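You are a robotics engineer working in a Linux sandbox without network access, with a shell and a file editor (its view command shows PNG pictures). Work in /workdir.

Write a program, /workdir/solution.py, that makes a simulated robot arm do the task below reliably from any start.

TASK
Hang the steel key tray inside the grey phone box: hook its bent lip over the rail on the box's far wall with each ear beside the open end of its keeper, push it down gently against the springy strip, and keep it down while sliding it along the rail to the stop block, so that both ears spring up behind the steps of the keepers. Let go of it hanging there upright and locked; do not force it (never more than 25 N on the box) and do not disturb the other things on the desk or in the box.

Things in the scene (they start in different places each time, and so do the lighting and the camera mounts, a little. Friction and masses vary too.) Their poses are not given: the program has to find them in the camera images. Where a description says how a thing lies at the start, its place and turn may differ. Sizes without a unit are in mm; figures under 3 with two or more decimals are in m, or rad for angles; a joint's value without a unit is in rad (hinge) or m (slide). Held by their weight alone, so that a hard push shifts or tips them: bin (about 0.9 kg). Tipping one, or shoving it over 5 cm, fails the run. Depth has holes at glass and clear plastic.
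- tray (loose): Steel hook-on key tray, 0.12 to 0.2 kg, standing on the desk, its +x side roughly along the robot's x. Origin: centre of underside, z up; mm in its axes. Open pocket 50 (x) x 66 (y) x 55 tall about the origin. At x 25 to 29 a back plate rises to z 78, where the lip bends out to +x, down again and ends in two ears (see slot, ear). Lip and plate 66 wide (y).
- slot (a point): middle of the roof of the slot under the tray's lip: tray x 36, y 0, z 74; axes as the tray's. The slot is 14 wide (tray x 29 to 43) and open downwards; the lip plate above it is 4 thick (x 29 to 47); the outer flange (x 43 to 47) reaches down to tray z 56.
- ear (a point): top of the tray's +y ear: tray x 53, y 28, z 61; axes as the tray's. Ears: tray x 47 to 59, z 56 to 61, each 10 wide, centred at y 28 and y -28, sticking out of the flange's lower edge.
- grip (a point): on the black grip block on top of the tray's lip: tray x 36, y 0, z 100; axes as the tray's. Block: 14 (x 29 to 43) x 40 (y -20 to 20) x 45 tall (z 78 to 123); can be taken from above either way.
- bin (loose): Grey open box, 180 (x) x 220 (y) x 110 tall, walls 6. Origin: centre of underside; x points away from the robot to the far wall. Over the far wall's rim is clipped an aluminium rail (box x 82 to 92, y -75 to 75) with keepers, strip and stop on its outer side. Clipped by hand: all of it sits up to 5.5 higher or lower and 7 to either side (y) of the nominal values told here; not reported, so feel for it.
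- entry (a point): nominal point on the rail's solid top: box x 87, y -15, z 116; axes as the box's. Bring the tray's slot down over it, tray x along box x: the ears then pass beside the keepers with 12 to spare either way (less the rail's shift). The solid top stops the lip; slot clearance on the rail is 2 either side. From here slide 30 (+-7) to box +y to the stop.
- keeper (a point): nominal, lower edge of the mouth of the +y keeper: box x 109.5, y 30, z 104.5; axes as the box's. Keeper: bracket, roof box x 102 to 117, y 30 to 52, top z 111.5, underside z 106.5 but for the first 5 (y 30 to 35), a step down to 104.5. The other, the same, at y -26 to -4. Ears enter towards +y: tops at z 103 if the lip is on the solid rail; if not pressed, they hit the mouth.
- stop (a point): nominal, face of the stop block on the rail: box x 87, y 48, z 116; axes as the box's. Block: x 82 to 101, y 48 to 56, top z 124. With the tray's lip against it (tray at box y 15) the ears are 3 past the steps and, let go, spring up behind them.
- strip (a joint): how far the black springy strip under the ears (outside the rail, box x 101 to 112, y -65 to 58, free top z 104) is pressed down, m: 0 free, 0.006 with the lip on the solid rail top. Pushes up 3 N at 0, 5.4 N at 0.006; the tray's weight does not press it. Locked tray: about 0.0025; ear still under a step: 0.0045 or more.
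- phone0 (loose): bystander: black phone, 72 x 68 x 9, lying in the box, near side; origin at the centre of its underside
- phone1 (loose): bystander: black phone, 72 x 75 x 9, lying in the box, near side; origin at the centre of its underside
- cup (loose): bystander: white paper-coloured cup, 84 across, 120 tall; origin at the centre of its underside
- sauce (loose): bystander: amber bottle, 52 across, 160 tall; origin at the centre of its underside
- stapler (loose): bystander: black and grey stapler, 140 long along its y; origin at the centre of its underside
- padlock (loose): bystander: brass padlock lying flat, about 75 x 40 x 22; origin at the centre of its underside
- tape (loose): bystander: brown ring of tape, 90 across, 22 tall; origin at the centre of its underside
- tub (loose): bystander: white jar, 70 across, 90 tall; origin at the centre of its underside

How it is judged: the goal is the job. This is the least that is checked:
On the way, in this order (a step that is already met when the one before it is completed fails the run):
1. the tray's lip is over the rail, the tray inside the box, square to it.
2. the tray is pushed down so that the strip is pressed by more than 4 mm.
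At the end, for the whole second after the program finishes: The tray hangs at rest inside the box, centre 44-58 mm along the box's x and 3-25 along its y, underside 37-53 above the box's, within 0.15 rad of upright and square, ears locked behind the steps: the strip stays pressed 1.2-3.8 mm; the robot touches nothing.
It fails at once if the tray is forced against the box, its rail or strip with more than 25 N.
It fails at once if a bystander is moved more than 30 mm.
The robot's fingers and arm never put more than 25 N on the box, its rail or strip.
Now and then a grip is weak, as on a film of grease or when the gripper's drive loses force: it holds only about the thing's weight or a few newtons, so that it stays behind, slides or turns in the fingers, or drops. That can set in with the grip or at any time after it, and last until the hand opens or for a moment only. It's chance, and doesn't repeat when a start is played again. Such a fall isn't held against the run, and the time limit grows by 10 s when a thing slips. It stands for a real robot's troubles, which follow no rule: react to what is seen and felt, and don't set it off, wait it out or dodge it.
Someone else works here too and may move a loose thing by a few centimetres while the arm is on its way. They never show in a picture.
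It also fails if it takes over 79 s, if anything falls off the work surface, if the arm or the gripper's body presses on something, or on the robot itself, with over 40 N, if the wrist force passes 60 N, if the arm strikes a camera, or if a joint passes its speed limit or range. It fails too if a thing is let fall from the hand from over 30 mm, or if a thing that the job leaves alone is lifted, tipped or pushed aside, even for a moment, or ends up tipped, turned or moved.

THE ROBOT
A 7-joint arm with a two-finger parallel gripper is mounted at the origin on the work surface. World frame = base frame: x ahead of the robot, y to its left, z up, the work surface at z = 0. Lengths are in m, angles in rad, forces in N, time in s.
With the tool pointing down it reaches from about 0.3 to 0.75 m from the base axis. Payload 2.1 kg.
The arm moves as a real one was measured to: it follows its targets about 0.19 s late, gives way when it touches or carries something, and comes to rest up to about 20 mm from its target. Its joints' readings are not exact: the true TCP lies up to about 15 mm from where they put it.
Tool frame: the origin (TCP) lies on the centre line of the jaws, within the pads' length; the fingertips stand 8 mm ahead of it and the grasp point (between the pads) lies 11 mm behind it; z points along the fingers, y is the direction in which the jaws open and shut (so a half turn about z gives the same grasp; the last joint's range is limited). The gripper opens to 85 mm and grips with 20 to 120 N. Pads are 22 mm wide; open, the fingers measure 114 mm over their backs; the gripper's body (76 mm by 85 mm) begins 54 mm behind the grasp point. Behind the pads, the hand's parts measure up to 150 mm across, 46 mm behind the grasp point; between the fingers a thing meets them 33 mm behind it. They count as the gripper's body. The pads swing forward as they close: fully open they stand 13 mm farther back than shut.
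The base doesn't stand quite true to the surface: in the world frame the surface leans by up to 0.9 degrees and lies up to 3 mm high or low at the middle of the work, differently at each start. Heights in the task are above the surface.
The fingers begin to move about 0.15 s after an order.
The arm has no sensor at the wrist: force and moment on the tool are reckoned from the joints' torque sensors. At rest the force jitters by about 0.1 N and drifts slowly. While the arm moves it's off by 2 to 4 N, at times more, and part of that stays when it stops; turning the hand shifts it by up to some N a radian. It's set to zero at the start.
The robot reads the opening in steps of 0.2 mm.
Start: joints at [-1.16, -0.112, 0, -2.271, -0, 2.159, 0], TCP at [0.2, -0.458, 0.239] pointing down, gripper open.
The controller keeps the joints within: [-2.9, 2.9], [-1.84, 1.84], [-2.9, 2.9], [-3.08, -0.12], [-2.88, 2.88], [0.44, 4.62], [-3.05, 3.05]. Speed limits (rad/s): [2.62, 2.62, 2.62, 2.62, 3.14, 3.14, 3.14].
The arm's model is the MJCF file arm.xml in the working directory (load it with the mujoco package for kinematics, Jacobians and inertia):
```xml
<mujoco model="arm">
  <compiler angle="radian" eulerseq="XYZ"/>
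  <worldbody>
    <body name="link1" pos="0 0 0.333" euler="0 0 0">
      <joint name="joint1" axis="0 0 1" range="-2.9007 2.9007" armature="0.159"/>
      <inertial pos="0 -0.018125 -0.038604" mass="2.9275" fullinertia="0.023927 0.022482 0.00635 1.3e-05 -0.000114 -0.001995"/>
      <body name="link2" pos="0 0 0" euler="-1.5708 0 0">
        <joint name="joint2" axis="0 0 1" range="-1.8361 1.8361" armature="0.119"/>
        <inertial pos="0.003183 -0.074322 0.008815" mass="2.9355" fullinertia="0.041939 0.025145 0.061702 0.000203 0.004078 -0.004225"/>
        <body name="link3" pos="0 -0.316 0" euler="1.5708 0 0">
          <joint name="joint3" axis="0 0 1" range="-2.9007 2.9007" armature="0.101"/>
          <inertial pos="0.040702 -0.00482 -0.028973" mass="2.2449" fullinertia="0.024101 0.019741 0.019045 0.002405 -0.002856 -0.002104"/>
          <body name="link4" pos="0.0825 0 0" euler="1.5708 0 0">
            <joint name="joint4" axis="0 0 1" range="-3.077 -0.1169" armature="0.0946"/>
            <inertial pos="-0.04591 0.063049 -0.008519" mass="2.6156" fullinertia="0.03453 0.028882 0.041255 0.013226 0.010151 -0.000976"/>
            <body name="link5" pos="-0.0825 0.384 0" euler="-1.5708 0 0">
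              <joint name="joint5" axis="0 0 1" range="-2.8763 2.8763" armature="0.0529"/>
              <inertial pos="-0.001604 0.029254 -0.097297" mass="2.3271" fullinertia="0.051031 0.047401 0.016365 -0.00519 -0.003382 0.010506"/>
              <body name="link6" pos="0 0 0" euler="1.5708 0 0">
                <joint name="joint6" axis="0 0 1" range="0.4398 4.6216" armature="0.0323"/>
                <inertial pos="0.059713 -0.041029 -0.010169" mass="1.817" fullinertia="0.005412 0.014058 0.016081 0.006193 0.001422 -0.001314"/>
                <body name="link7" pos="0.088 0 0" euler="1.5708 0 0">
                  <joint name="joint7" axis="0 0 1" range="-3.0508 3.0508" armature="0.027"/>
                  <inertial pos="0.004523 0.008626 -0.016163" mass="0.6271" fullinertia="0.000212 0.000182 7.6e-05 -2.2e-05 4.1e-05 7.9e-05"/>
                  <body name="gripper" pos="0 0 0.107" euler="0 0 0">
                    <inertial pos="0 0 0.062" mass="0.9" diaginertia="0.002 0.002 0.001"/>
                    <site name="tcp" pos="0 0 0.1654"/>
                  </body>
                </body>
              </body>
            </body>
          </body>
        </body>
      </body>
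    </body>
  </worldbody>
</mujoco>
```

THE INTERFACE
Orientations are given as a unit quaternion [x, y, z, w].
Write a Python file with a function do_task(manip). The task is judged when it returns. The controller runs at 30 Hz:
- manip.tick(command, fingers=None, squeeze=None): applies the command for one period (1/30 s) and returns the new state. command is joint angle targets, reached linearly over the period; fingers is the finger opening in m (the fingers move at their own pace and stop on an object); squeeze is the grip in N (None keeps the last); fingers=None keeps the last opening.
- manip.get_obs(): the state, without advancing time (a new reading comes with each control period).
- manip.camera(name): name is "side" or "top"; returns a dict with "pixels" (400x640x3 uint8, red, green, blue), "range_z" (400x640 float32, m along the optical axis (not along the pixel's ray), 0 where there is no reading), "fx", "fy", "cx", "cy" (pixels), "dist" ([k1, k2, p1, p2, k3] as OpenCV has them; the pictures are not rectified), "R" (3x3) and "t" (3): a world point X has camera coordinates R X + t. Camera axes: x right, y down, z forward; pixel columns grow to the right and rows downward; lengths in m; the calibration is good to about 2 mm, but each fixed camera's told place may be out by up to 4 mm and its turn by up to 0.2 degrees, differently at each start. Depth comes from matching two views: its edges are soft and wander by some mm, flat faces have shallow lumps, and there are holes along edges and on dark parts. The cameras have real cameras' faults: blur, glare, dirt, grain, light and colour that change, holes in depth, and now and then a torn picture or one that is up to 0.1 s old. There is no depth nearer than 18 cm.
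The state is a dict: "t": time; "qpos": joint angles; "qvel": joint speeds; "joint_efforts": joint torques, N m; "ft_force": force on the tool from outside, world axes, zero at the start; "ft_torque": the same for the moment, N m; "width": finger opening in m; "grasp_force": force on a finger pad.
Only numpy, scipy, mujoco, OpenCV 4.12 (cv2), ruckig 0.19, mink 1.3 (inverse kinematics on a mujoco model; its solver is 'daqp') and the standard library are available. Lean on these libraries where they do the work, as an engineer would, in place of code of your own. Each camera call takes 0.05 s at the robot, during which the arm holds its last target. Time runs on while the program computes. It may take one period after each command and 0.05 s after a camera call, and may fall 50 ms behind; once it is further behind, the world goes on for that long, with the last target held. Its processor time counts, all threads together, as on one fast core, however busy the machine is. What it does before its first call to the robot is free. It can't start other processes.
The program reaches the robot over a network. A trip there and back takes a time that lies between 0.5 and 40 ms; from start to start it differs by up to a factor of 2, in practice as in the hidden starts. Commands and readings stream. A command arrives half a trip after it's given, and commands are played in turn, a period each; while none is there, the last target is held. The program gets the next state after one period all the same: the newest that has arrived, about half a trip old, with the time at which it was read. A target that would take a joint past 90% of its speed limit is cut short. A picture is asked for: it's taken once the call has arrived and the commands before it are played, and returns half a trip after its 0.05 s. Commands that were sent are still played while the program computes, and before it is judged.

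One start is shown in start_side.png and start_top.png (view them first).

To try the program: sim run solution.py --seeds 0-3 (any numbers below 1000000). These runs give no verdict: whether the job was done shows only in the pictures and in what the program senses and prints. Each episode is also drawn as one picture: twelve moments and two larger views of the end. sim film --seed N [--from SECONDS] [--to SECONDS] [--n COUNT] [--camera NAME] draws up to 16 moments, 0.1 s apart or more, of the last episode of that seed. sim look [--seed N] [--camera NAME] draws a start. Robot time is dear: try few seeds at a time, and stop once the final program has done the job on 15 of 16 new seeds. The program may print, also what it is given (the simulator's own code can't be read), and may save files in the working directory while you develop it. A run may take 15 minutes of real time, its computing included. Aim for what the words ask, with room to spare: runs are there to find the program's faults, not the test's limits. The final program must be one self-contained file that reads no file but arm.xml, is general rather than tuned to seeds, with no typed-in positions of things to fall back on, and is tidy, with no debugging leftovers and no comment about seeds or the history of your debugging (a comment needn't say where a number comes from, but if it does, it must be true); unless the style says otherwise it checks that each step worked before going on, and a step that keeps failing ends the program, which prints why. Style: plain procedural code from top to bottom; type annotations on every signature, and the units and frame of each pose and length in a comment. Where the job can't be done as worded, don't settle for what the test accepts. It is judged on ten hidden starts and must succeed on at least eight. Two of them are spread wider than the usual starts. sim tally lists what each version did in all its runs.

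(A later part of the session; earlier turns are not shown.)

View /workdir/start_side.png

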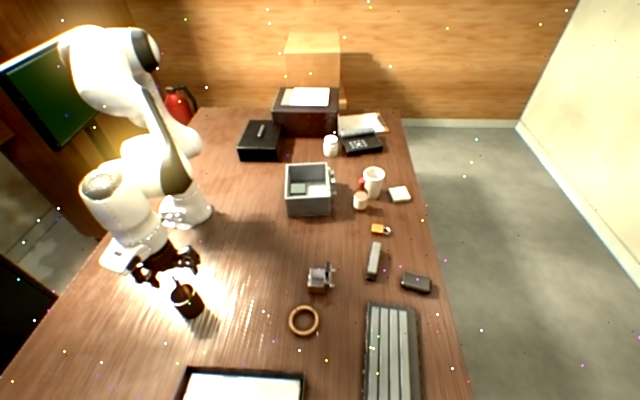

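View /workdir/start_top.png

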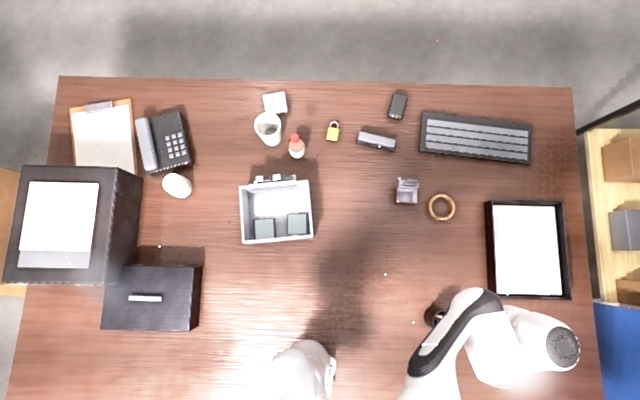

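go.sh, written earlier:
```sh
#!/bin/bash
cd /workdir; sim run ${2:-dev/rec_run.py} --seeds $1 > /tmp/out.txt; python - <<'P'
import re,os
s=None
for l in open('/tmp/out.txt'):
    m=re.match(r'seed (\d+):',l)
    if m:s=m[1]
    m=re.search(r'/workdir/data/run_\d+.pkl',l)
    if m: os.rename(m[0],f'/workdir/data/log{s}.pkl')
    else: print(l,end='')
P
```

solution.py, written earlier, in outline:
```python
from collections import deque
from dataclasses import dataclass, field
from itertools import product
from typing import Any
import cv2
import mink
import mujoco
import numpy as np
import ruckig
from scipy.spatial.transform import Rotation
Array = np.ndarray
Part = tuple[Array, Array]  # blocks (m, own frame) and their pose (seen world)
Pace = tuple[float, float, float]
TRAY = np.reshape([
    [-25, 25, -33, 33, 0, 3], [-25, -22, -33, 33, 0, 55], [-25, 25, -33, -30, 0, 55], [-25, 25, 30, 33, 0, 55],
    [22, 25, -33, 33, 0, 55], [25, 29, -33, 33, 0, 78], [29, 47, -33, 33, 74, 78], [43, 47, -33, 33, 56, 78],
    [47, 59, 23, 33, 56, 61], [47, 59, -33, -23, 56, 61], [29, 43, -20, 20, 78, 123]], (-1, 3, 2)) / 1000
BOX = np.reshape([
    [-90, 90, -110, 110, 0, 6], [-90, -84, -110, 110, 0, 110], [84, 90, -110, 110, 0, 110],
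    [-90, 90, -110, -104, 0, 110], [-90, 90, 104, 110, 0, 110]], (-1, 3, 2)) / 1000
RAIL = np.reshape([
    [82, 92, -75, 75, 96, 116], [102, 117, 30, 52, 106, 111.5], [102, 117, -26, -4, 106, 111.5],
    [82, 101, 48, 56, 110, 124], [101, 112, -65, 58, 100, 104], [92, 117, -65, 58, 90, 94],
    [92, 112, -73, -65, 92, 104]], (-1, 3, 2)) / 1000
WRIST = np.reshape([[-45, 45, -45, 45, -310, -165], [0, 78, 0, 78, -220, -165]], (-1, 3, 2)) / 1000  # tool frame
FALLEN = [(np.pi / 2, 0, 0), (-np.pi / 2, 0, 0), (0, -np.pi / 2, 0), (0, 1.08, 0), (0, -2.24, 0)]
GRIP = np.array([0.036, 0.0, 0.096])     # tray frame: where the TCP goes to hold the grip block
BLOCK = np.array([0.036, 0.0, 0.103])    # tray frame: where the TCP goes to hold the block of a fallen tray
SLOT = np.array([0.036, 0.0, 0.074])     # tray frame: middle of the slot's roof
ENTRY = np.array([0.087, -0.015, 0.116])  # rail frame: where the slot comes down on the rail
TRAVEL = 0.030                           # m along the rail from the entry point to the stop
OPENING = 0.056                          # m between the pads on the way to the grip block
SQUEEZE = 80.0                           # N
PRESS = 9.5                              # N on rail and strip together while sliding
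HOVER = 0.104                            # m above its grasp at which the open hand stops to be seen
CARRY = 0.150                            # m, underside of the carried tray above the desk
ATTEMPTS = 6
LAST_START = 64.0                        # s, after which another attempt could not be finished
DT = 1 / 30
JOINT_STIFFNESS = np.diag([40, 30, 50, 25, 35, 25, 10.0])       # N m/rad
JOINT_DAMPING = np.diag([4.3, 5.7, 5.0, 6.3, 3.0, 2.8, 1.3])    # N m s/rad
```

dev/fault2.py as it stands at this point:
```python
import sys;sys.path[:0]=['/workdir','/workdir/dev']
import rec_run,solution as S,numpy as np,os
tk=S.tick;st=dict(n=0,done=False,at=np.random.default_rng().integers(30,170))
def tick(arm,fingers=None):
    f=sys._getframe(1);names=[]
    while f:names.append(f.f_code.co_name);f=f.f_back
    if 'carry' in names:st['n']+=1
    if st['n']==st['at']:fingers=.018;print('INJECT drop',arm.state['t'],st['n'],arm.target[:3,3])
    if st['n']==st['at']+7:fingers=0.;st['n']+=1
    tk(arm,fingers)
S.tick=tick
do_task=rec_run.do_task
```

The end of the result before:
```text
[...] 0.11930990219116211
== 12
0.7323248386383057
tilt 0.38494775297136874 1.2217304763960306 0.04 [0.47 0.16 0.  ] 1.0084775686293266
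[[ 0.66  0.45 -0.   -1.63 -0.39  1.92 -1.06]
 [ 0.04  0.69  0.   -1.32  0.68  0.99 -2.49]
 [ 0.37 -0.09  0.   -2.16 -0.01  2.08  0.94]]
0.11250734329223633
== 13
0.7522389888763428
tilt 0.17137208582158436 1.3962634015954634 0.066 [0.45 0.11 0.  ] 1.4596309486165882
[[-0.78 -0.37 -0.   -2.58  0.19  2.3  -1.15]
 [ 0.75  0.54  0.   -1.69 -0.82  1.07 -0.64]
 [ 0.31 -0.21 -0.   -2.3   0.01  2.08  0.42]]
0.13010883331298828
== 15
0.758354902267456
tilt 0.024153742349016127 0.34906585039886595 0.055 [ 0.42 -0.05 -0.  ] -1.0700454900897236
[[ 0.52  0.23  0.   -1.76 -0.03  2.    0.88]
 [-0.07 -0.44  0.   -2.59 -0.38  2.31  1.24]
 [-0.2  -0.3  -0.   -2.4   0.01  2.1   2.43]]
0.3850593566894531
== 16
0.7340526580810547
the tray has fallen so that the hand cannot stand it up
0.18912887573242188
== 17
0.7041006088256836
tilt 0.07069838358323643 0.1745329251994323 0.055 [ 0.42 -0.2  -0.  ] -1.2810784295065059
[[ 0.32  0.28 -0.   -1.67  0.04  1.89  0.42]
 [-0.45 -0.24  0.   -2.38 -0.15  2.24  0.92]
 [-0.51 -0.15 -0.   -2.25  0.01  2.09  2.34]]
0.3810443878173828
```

```bash
cd /workdir; for p in 12:45 13:98 15:160 18:60; do s=${p%:*}; n=${p#*:}; sed "s/at=np.random.default_rng().integers(30,170)/at=$n/" dev/fault2.py > dev/f2_$n.py; dev/go.sh $s dev/f2_$n.py | grep -v -e loose -e '^    rail' -e '^    box' -e 'track box' -e 'corr' -e 'hung'; done
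```

```text
seed 12: ran (62.23 s, 2.48 s of it while the program computed)
  peaks (forces smoothed over 0.04 s; joint_speed as a share of its limit): {'wrist_N': 10.25, 'joint_speed': 0.49}
  printed:
    hand: match 0.85 error [-14.    5.1   6.1]
    tray match 0.98 change [-2.9 -2.4] 0.032
    tray match 0.97 change [-0.6  0.5] 0.013
    tray match 0.98 change [0.6 0. ] -0.033
    held: match 0.95 shift [-0.8 -1.7 -0.6]
    INJECT drop 12.1333 45 [0.57217015 0.2220641  0.24317415]
    14.8 s: the tray has slipped out of the fingers
    hand: match 0.81 error [-10.3   6.9   7.1]
    22.5167 plan 0.066 [[-0.08  0.3   0.   -1.83  0.36  1.95  0.89]
     [ 0.43 -0.23 -0.   -2.49 -0.98  2.41  1.74]
     [ 0.26 -0.07  0.   -2.17 -0.01  2.1   2.43]] [0.46764066 0.15852631 0.00350118] -0.5923989464244206
    width 0.038925
    hand: match 0.76 error [-11.3   4.3  10.5]
    tray match 0.95 change [ 3.5 -3.4] -0.022
    tray match 0.95 change [0.5 0. ] 0.011
    tray match 0.93 change [ 0.2 -0.2] -0.011
    held: match 0.97 shift [-2.8 -1.  -1.2]
    held: match 0.95 shift [ 6.1  9.1 -1.6]
    held: match 0.93 shift [ 0.2 -0.3 -0.1]
    52.975 down [ 0.76139998 -0.16661387  1.77506935]
    53.475 seated [ 0.76791657 -0.15507828  1.74709614] [-0.64143329  0.50092753 10.00989862]
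    56.6083 slid [ 1.33311483 30.11575851  1.56606258] [-2.34113762 -4.3001033  10.58824557] True
    58.375 eased 3.645219868541896 [ 1.08788215 -0.55364167 -1.35375746] 1.9998693645877992
    60.8 s: the tray hangs locked on the rail
seed 12 drawn, picture: /workdir/pics/film_27_12.png
1 run
seed 13: ran (74.93 s, 2.83 s of it while the program computed)
  peaks (forces smoothed over 0.04 s; joint_speed as a share of its limit): {'wrist_N': 9.39, 'joint_speed': 0.48}; upsets: ['tray was moved 32 mm at 3.2 s']
  printed:
    hand: match 0.80 error [-11.2   4.2   8.5]
    tray match 0.97 change [-11.7 -29.8] 0.020
    tray match 0.95 change [ 0.  -0.5] -0.007
    tray match 0.95 change [-0.4 -0.1] 0.027
    tray match 0.94 change [0.6 0.3] -0.004
    held: match 0.95 shift [ 0.7 -1.8  0.7]
    INJECT drop 15.8583 98 [ 0.43006348 -0.29319916  0.23335256]
    17.2 s: the tray has slipped out of the fingers
    hand: match 0.71 error [-3.3  7.6  1.3]
    24.4167 plan 0.066 [[-0.8  -0.5  -0.   -2.7   0.38  2.4  -1.05]
     [ 0.67  0.31  0.   -1.83 -0.68  1.33 -0.66]
     [ 0.3  -0.21 -0.   -2.3   0.01  2.08  0.4 ]] [0.4470164  0.11176009 0.00295581] 1.4597373932748194
    width 0.0387
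    hand: match 0.69 error [-7.4  4.4 15.9]
    tray match 0.96 change [-2.7  7. ] -0.006
    tray match 0.93 change [0.2 0. ] 0.019
    tray match 0.90 change [-0.1 -1.3] 0.009
    46.0 s: the grip block is not between the fingers
    hand: match 0.75 error [-8.2  4.9 10.7]
    tray match 0.97 change [-0.2  0.2] -0.027
    tray match 0.95 change [0.7 1. ] 0.009
    tray match 0.94 change [-0.5 -0.9] 0.018
    held: match 0.94 shift [-0.6 -0.3 -0.4]
    held: match 0.93 shift [ 5.   3.2 -0.4]
    held: match 0.92 shift [-0.4 -0.  -0.1]
    65.75 down [ 0.72925745 -0.05755879  0.77389196]
    66.25 seated [ 0.9367152  -0.16441736  0.60494283] [ 0.16288579  0.47674824 10.96552069]
    69.25 slid [ 1.8990625  29.04062378  0.48322855] [-0.28920279 -5.83617651  9.75339867] True
    71.05 eased 4.058377051164463 [ 1.81664577 -2.45971567 -1.60789733] 2.1664694991953506
    73.4 s: the tray hangs locked on the rail
seed 13 drawn, picture: /workdir/pics/film_28_13.png
1 run
seed 15: stopped at 79.00 s: out of time (79.0 s, 3.34 s of it while the program computed)
  peaks (forces smoothed over 0.04 s; joint_speed as a share of its limit): {'wrist_N': 10.08, 'joint_speed': 0.49}
  printed:
    hand: match 0.64 error [-1.1 11.2 -2.4]
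    tray match 0.99 change [-2.1  3.4] -0.028
    tray match 0.95 change [ 0.  -0.1] 0.012
    tray match 0.98 change [-0.2  0.4] -0.008
    held: match 0.95 shift [ 0.7  0.1 -0.4]
    held: match 0.97 shift [ -6.8 -10.9   0.1]
    INJECT drop 15.65 160 [0.54615404 0.30636695 0.17579696]
    16.6 s: the tray has slipped out of the fingers
    hand: match 0.83 error [-8.7  3.   2.6]
    27.5083 plan 0.055 [[ 0.47  0.36 -0.   -1.57  0.1   1.81  0.7 ]
     [-0.13 -0.35  0.   -2.49 -0.16  2.23  1.04]
     [-0.2  -0.27 -0.   -2.38  0.01  2.11  2.43]] [ 0.4210161  -0.05243251 -0.00195562] -1.071831921685882
    width 0.038925
    hand: match 0.61 error [-4.8  3.1 16.4]
    tray match 0.99 change [1.9 5.9] 0.004
    tray match 0.94 change [ 0.1 -0.1] -0.001
    tray match 0.89 change [-0.3  0.5] -0.002
    47.2 s: the grip block is not between the fingers
    hand: match 0.62 error [-3.3  3.6 13.8]
    tray match 0.99 change [-3.  -1.2] 0.023
    tray match 0.97 change [0.2 0.6] -0.012
    tray match 0.90 change [ 0.1 -0.5] -0.008
    53.6 s: the grip block is not between the fingers
    hand: match 0.65 error [-3.5  4.1  9.7]
    tray match 0.99 change [-2.8 -0.2] 0.040
    tray match 0.99 change [0.4 1. ] -0.009
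    tray match 0.96 change [0.4 0.2] -0.015
    held: match 0.99 shift [-2.6 -0.4 -0.1]
    held: match 0.99 shift [-2.5 -2.3 -2.3]
    held: match 0.95 shift [-0.2 -2.4  2.4]
    72.3917 down [0.49532949 0.355301   1.79984162]
    72.8917 seated [0.51877557 0.37958754 1.70758422] [-0.99462791 -0.84966959 10.02869064]
    75.6917 slid [ 1.48126718 26.99851719  1.850091  ] [-0.62531033 -4.38034187  9.91950928] True
    77.8583 eased 3.993953821011656 [ 1.51731815 -2.37842769  0.05557524] 3.9997732303459044
seed 15 drawn, picture: /workdir/pics/film_29_15.png
1 run
seed 18: ran (31.15 s, 5.27 s of it while the program computed)
  peaks (forces smoothed over 0.04 s; joint_speed as a share of its limit): {'wrist_N': 3.15, 'joint_speed': 0.49}; upsets: ['tray was moved 35 mm at 3.6 s']
  printed:
    hand: match 0.82 error [-9.5  6.7  8.9]
    tray match 0.91 change [29.6 16.3] 0.084
    tray match 0.92 change [0.2 0.1] -0.064
    tray match 0.94 change [-0.   0.8] -0.027
    tray match 0.95 change [-0.2  0.5] -0.000
    held: match 0.97 shift [-0.3 -0.7  1.6]
    INJECT drop 15.4833 60 [0.57887193 0.07487766 0.24087271]
    18.1 s: the tray has slipped out of the fingers
    21.7 s: the tray has fallen so that the hand cannot stand it up
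    23.4 s: the tray has fallen so that the hand cannot stand it up
    25.2 s: the tray has fallen so that the hand cannot stand it up
    27.1 s: the tray has fallen so that the hand cannot stand it up
    28.9 s: the tray has fallen so that the hand cannot stand it up
    giving up: 6 attempts have failed
seed 18 drawn, picture: /workdir/pics/film_30_18.png
1 run
```

```bash
cd /workdir; cat > dev/hands.py <<'E'
import sys,pickle,glob;sys.path[:0]=['.','dev']
from solution import *
import solution as S
V=[]
for fn in sorted(glob.glob('data/log*.pkl')):
    log,sh=pickle.load(open(fn,'rb'));sd=fn[8:-4]
    S.read_depth=lambda m,n,c:(lambda s:(s['pic'],s['depth']))(sh[n=='top']);sc=Scene(open_camera(0,'side'),open_camera(0,'top'));find_box(sc)
    for s in sh[2:]:
        T=forward(s['obs']['qpos'])
        if s['name']=='side' and s['obs']['width']>.045 and T[1,3]>-.4 and T[2,3]>.17:
            V.append(dict(sd=sd,t=s['obs']['t'],T=T,w=s['obs']['width'],cam=Camera('side',{k:v for k,v in sc.side.calibration.items() if k!='pixels'},sc.side.origin,sc.side.rays,s['depth'],sc.side.desk),box=box_part(sc)))
pickle.dump(V,open('/tmp/hands.pkl','wb'));print(len(V))
E
python dev/hands.py | tail -1
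cat > dev/h2.py <<'E'
import sys,pickle,glob;sys.path[:0]=['.','dev']
from solution import *
V=[v for v in pickle.load(open('/tmp/hands.pkl','rb')) if v['sd'] in('13','15')];ims=[]
for v in V[:12]:
    cam=v['cam'];sh=hand_blocks(v['w']);g=search(cam,(sh[sh[:,2,1]>-.08],v['T']),[v['box']],[.025]*3,[pose()]);h,mt=fit(cam,(sh,g),[v['box']],[.01]*3+[0]*3)
    print(v['sd'],round(v['t']),round(yaw_of(v['T']),2),((g-v['T'])[:3,3]*1e3).round(),((h-v['T'])[:3,3]*1e3).round(1),round(mt,2))
    a=window(cam,(sh+[-.005,.005],h));r=cv2.resize(cam.rays[a],None,fx=3,fy=3);z=backdrop(cam,r,[v['box'],(sh,h)]);z0=project(cam,h[:3,3])[2]
    def col(x):
        im=cv2.applyColorMap(np.clip(np.nan_to_num(x)*255,0,255).astype(np.uint8),cv2.COLORMAP_TURBO);im[np.isnan(x)]=255;return cv2.resize(im,(300,330),interpolation=0)
    ims.append(np.hstack([col((cam.depth[a]-z0+.15)/.2),col((z-z0+.15)/.2)]))
ims+=[ims[0]*0]*(12-len(ims))
cv2.imwrite('pics/g.png',np.vstack([np.hstack(ims[i:i+3]) for i in (0,3,6,9)]))
E
python dev/h2.py
```

View /workdir/pics/g.png

```text
57
13 5 -1.77 [-10.  10.   5.] [-11.2   4.2   8.5] 0.8
13 7 -1.75 [-10.  10.   5.] [-10.9   5.4   7.5] 0.76
13 24 -1.57 [-5. 10. -5.] [-3.6  7.4  1.2] 0.71
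13 42 -0.11 [-10.   5.   0.] [-8.   5.3  6.1] 0.76
13 49 -0.09 [-10.   0.  10.] [-8.3  4.8 13.2] 0.74
13 73 -1.71 [-5. 10. -5.] [-4.1  9.4 -0.1] 0.67
15 4 -1.69 [ 0. 15. -5.] [-1.1 11.2 -2.4] 0.64
15 28 -1.57 [-10.  10.   5.] [-8.9  3.1  6.1] 0.84
15 44 -2.64 [-5.  5.  5.] [-4.8  3.4 14.3] 0.6
15 50 -2.64 [0. 5. 5.] [-3.3  3.7 13.3] 0.63
15 56 -2.64 [0. 5. 5.] [-3.1  4.  11.5] 0.66
```

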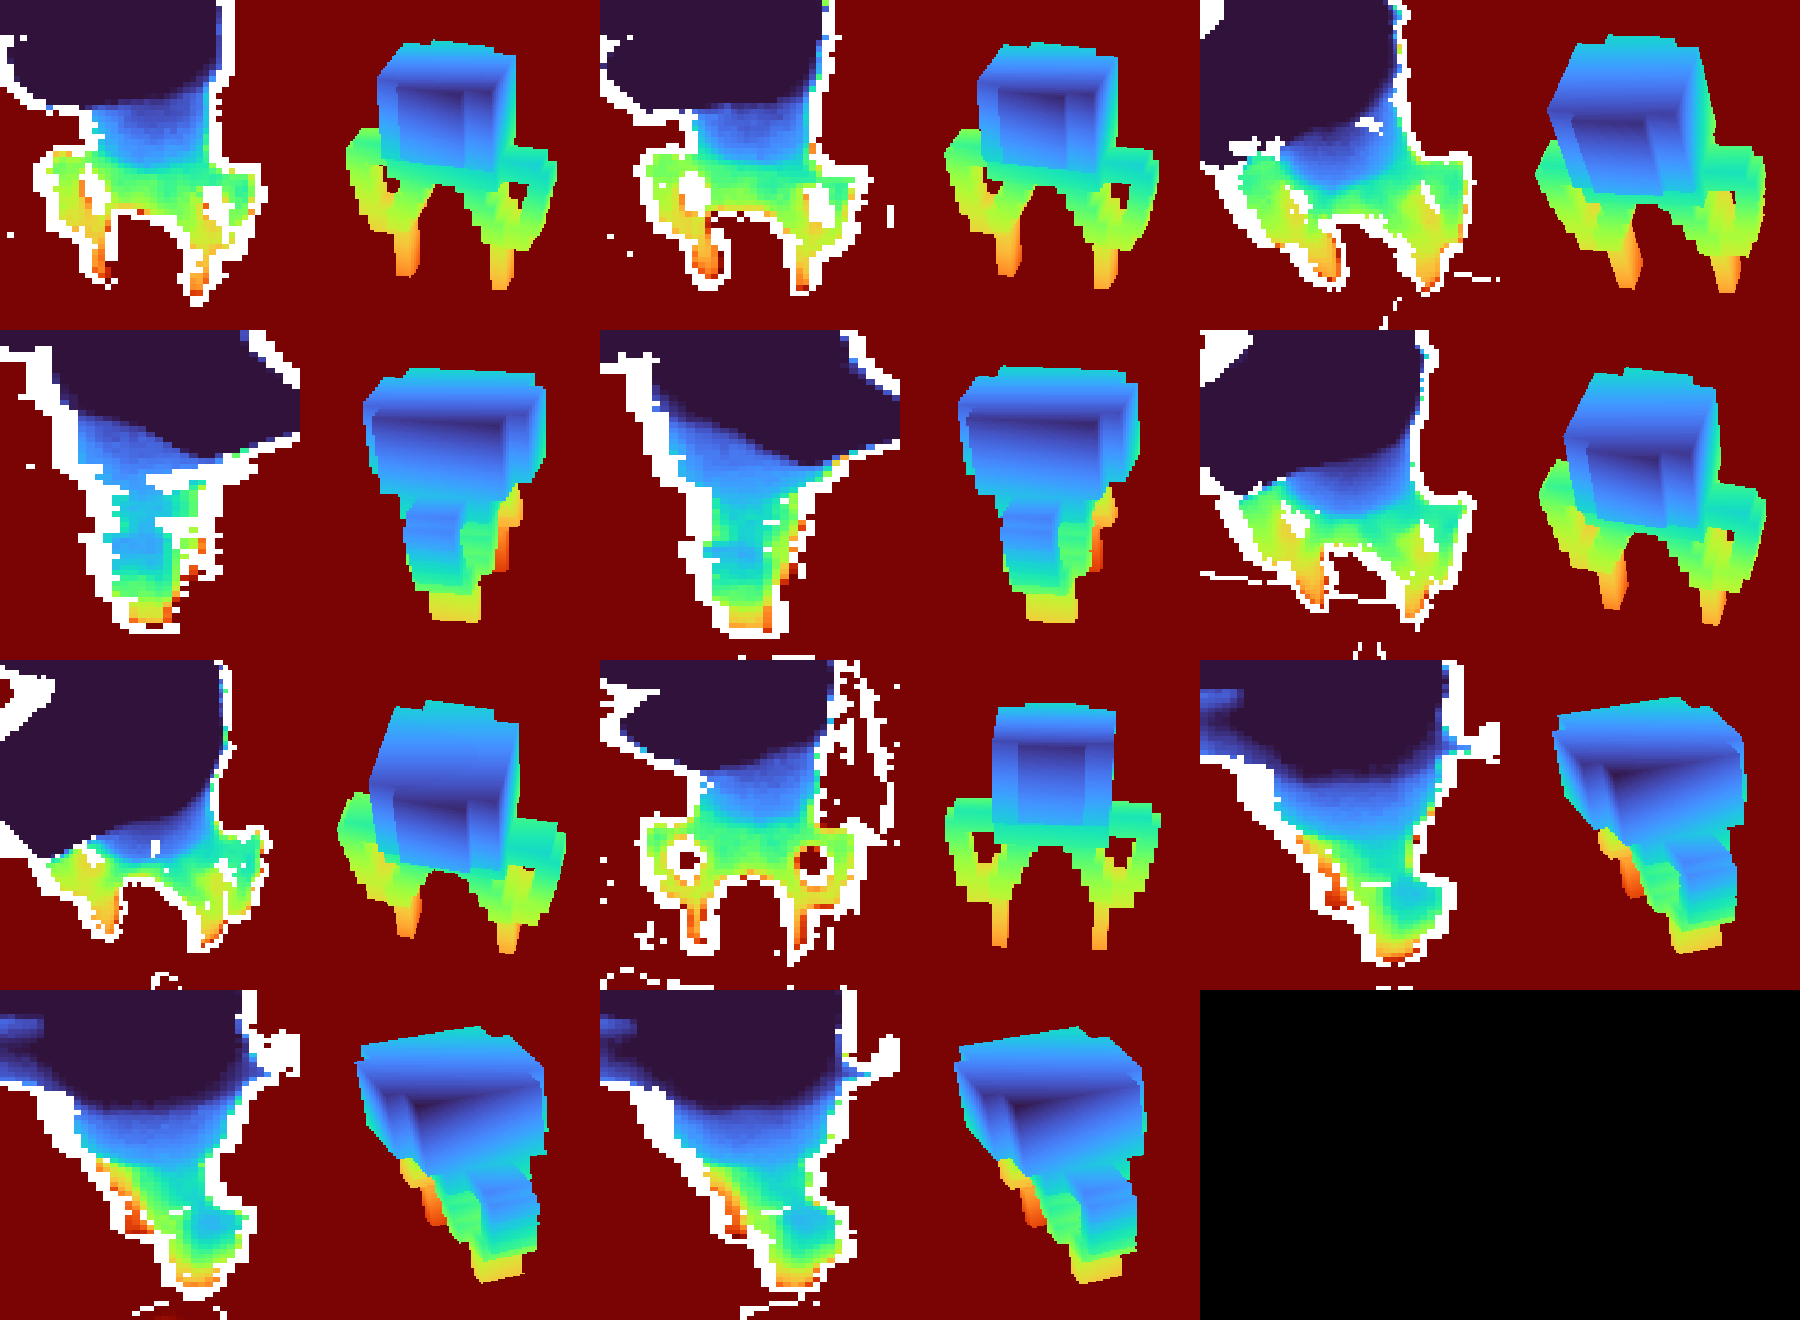

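```bash
cd /workdir; cat > dev/h3.py <<'E'
import sys,pickle;sys.path[:0]=['.','dev']
from solution import *
from multiprocessing import Pool
V=pickle.load(open('/tmp/hands.pkl','rb'))
P0=np.array([8, 13,2,26,48,30, 19,7,8, 11,6,8,25,43, 11,105,5, 18,34,85, 27,31,105, 34,18,112, 31,31.7,-37,7.3])
def blocks(w,p):
    half=w*500;swing=np.arcsin((half-5.4)/57);ahead=57*np.cos(swing)-56.7;crank=.709-swing-.12
    kn=np.array([30.6+p[27]*np.cos(crank),-99.7+p[27]*np.sin(crank)])
    f=[[-11,11,half,half+p[0],ahead-30,ahead+8],[-p[1],p[1],half+p[2],half+p[3],ahead-p[4],ahead-p[5]],[-p[14],p[14],30,kn[0],-p[15],kn[1]+p[16]]]
    for s in(.1,.35,.6,.85):
        y,z=(1-s)*np.array([12.7,-93])+s*np.array([half+p[29],ahead+p[28]]);f.append([-p[6],p[6],y-p[7],y+p[7],z-p[8],z+p[8]])
        y,z=(1-s)*kn+s*np.array([half+p[12],ahead-p[13]]);f.append([-p[9],p[9],y-p[10],y+p[10],z-p[11],z+p[11]])
    m=[[a,b,-d,-c,e,g] for a,b,c,d,e,g in f]
    body=[[-p[17],p[17],-p[18],p[18],-165,-p[19]],[-p[20],p[20],-p[21],p[21],-165,-p[22]],[-p[23],p[23],-p[24],p[24],-165,-p[25]]]
    return np.reshape(f+m+body,(-1,3,2))/1000
def loc(v,sh):
    cam=v['cam'];g=search(cam,(sh[sh[:,2,1]>-.08],v['T']),[v['box']],[.025]*3,[pose()]);return fit(cam,(sh,g),[v['box'],(WRIST,g)],[.01]*3+[0]*3)
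def one(a):
    i,p=a;v=V[i];cam=v['cam'];sh=blocks(v['w'],p);h,mt=loc(v,sh);A=window(cam,(sh,h));r=cv2.resize(cam.rays[A],None,fx=3,fy=3);bg=backdrop(cam,r,[v['box'],(WRIST,h)]);d=cam.depth[A]
    ren=lambda p,t=np.zeros(3):cv2.resize(cv2.GaussianBlur(np.minimum(bg,cast(cam.origin,r,(blocks(v['w'],p),pose(t)@h))),(0,0),2.25),d.shape[::-1],interpolation=3)
    z=ren(p);J=np.array([(ren(p+s)-ren(p-s)).ravel()/2 for s in np.eye(len(p))]+[(ren(p,s)-ren(p,-s)).ravel()/2 for s in np.eye(3)*.001])
    n=np.hypot(.004,.35*np.hypot(*np.gradient(z))).ravel();e=np.nan_to_num(z-d,nan=9).ravel();w=.15/n**2/(1+(e/n/2)**2)**2
    H=(J*w)@J.T;g=(J*w)@e;k=len(p);X=np.linalg.solve(H[k:,k:]+1e-3*np.eye(3),H[k:,:k])
    return H[:k,:k]-H[:k,k:]@X,g[:k]-X.T@g[k:],(h-v['T'])[:3,3]*1e3,mt
if __name__=='__main__':
  p=P0.copy()
  with Pool(4) as pool:
    for it in range(14):
        r=pool.map(one,[(i,p) for i in range(len(V))]);E=np.array([x[2] for x in r]);sd=np.array([v['sd'] for v in V])
        print(it,np.mean([x[3] for x in r]).round(3),E.mean(0).round(1),np.sqrt(np.mean([E[sd==s].var(0,ddof=1) for s in set(sd) if (sd==s).sum()>1],0)).round(2))
        lam=3;p=p-np.clip(np.linalg.solve(sum(x[0] for x in r)+lam*np.eye(len(p)),sum(x[1] for x in r)+lam*.3*(p-P0))*1.5,-2,2)
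  print(p.round(1).tolist())
  for v,x in zip(V,r):print(v['sd'],round(v['t']),round(yaw_of(v['T']),2),v['T'][:2,3].round(2),x[2].round(1),round(x[3],2))
E
time OMP_NUM_THREADS=1 python dev/h3.py
```

```text
0 0.869 [-5.8  8.4 -5. ] [2.84 2.31 2.8 ]
1 0.897 [-6.1  9.2 -4.7] [2.71 1.71 1.84]
2 0.908 [-6.3  9.6 -4.3] [2.7  1.53 1.82]
3 0.896 [-6.4 10.  -6. ] [2.53 1.47 2.23]
4 0.904 [-6.5  9.9 -5.5] [2.56 1.47 2.03]
5 0.911 [-6.5  9.8 -5.3] [2.53 1.46 1.67]
6 0.909 [-6.5  9.7 -5.4] [2.57 1.37 1.82]
7 0.908 [-6.4  9.8 -5.4] [2.57 1.51 2.1 ]
8 0.908 [-6.5  9.7 -5.2] [2.6  1.46 2.39]
9 0.906 [-6.5  9.7 -5.1] [2.64 1.42 2.57]
10 0.908 [-6.5  9.6 -4.9] [2.63 1.5  2.03]
11 0.909 [-6.5  9.5 -4.8] [2.58 1.41 1.9 ]
12 0.909 [-6.5  9.5 -4.7] [2.65 1.46 1.7 ]
13 0.909 [-6.5  9.5 -4.7] [2.64 1.53 2.29]
[13.3, 11.6, 2.0, 27.7, 46.1, 30.3, 18.6, 6.8, 8.4, 13.5, 8.4, 7.8, 25.7, 39.7, 8.7, 100.2, 10.0, 14.0, 39.4, 67.9, 27.7, 32.3, 116.0, 38.1, 21.7, 119.9, 31.0, 32.6, -37.3, 3.9]
0 5 -1.39 [ 0.53 -0.06] [-5.4  7.7 -3.8] 0.89
0 26 -1.87 [0.51 0.14] [-7.7  8.6 -3.8] 0.94
1 5 -1.85 [0.54 0.29] [-5.8  3.2 -3.7] 0.91
1 28 -1.3 [ 0.5  -0.09] [-3.9  6.4 -6.8] 0.88
10 3 -1.24 [ 0.52 -0.23] [-4.1 15.  -3. ] 0.85
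11 4 -1.91 [ 0.6  -0.12] [-4.3 10.7 -2.2] 0.91
12 5 -1.81 [0.56 0.26] [-13.3   8.3  -5.2] 0.91
12 23 -1.57 [0.58 0.03] [-11.5   9.5  -1.8] 0.96
12 38 -2.16 [0.51 0.13] [-12.3   6.8   0.8] 0.88
12 61 -1.76 [ 0.59 -0.22] [-5.1 11.5 -2.3] 0.89
13 5 -1.77 [0.46 0.25] [-11.7   7.1  -2.9] 0.88
13 7 -1.75 [0.46 0.22] [-11.9   7.7   0.5] 0.9
13 24 -1.57 [ 0.32 -0.27] [-4.3  8.3 -0.4] 0.87
13 42 -0.11 [0.46 0.14] [-9.1  7.8 -2.1] 0.9
13 49 -0.09 [0.45 0.14] [-9.4  8.  -1. ] 0.88
13 73 -1.71 [ 0.46 -0.27] [-4.8 10.9 -2. ] 0.88
14 5 -1.34 [0.59 0.14] [-8.6  9.4 -7.3] 0.93
14 13 -1.29 [0.6  0.13] [-8.1 10.1 -7.7] 0.95
14 23 -1.21 [0.6  0.13] [-8.5  9.7 -8.1] 0.95
14 47 -1.35 [ 0.64 -0.13] [-4.2 11.2 -6.8] 0.92
15 4 -1.69 [ 0.5  -0.36] [ -2.   14.  -12.3] 0.61
15 28 -1.57 [0.55 0.31] [-10.2   6.2  -6.8] 0.96
15 44 -2.64 [ 0.45 -0.09] [-5.7  7.8 -0.7] 0.9
15 50 -2.64 [ 0.45 -0.09] [-4.6  7.3  0.6] 0.9
15 56 -2.64 [ 0.45 -0.09] [-4.2  7.9 -0.8] 0.93
16 5 -1.03 [0.41 0.31] [-9.6 -0.1 -4.2] 0.92
17 4 -1.51 [ 0.43 -0.25] [-3.9  9.5 -2.3] 0.9
18 5 -1.65 [0.57 0.27] [-8.2  9.3  1.6] 0.99
18 7 -1.56 [0.61 0.28] [-7.  11.3 -3.8] 0.95
2 4 -2.24 [ 0.49 -0.19] [ 0.4 14.9 -4.6] 0.87
2 6 -2.25 [ 0.51 -0.21] [ 0.2 15.2 -6.5] 0.81
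2 28 -1.81 [0.57 0.26] [-6.6 15.  -8.9] 0.95
3 5 -1.6 [0.5  0.25] [-5.6  8.2 -9.7] 0.94
3 8 -1.57 [0.5  0.26] [ -6.1   7.6 -11. ] 0.97
3 31 -1.52 [ 0.45 -0.26] [-0.8 10.6 -7. ] 0.9
4 4 -1.42 [ 0.47 -0.1 ] [-6.1  7.5 -1.5] 0.89
4 27 -1.82 [0.6  0.25] [-11.    5.3  -5.2] 0.94
5 5 -2.26 [0.55 0.21] [-8.4  9.4 -1.7] 0.9
5 28 -1.7 [ 0.54 -0.11] [-4.7  9.7 -2.8] 0.92
6 5 -1.88 [ 0.65 -0.09] [-2.2 14.8 -8.9] 0.88
6 30 -1.65 [0.53 0.22] [-5.7 11.3 -5.6] 0.93
6 40 -1.64 [0.53 0.24] [-6.6 11.1 -5.7] 0.99
6 52 -1.63 [0.53 0.25] [-6.  12.7 -7.2] 0.97
7 5 -1.4 [0.59 0.15] [-8.8  9.1 -3.8] 0.95
7 30 -1.74 [ 0.57 -0.12] [-5.9  9.8 -3.9] 0.89
7 40 -1.71 [ 0.57 -0.1 ] [-5.1 10.1 -2.1] 0.92
7 52 -1.71 [ 0.57 -0.09] [-6.  10.3 -4.1] 0.91
8 4 -1.86 [ 0.54 -0.28] [-2.9  8.3 -6.7] 0.89
8 13 -1.82 [ 0.54 -0.28] [-2.8  7.7 -6.6] 0.88
8 39 -1.4 [0.58 0.26] [-8.3  4.5 -8.3] 0.96
8 49 -1.39 [0.58 0.28] [-8.2  4.3 -9.2] 0.97
8 62 -1.39 [0.58 0.29] [-7.5  4.8 -7.7] 0.96
9 5 -1.51 [0.62 0.15] [-9.1 13.4 -5.6] 0.93
9 6 -1.48 [0.61 0.13] [-9.  13.7 -5.5] 0.97
9 31 -1.41 [ 0.63 -0.14] [-5.5 14.3 -8.3] 0.88
9 42 -1.39 [ 0.62 -0.12] [-6.2 13.3 -7. ] 0.88
9 54 -1.39 [ 0.62 -0.11] [-6.6 13.1 -6.5] 0.85

real	0m35.868s
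user	2m7.213s
sys	0m0.249s
```

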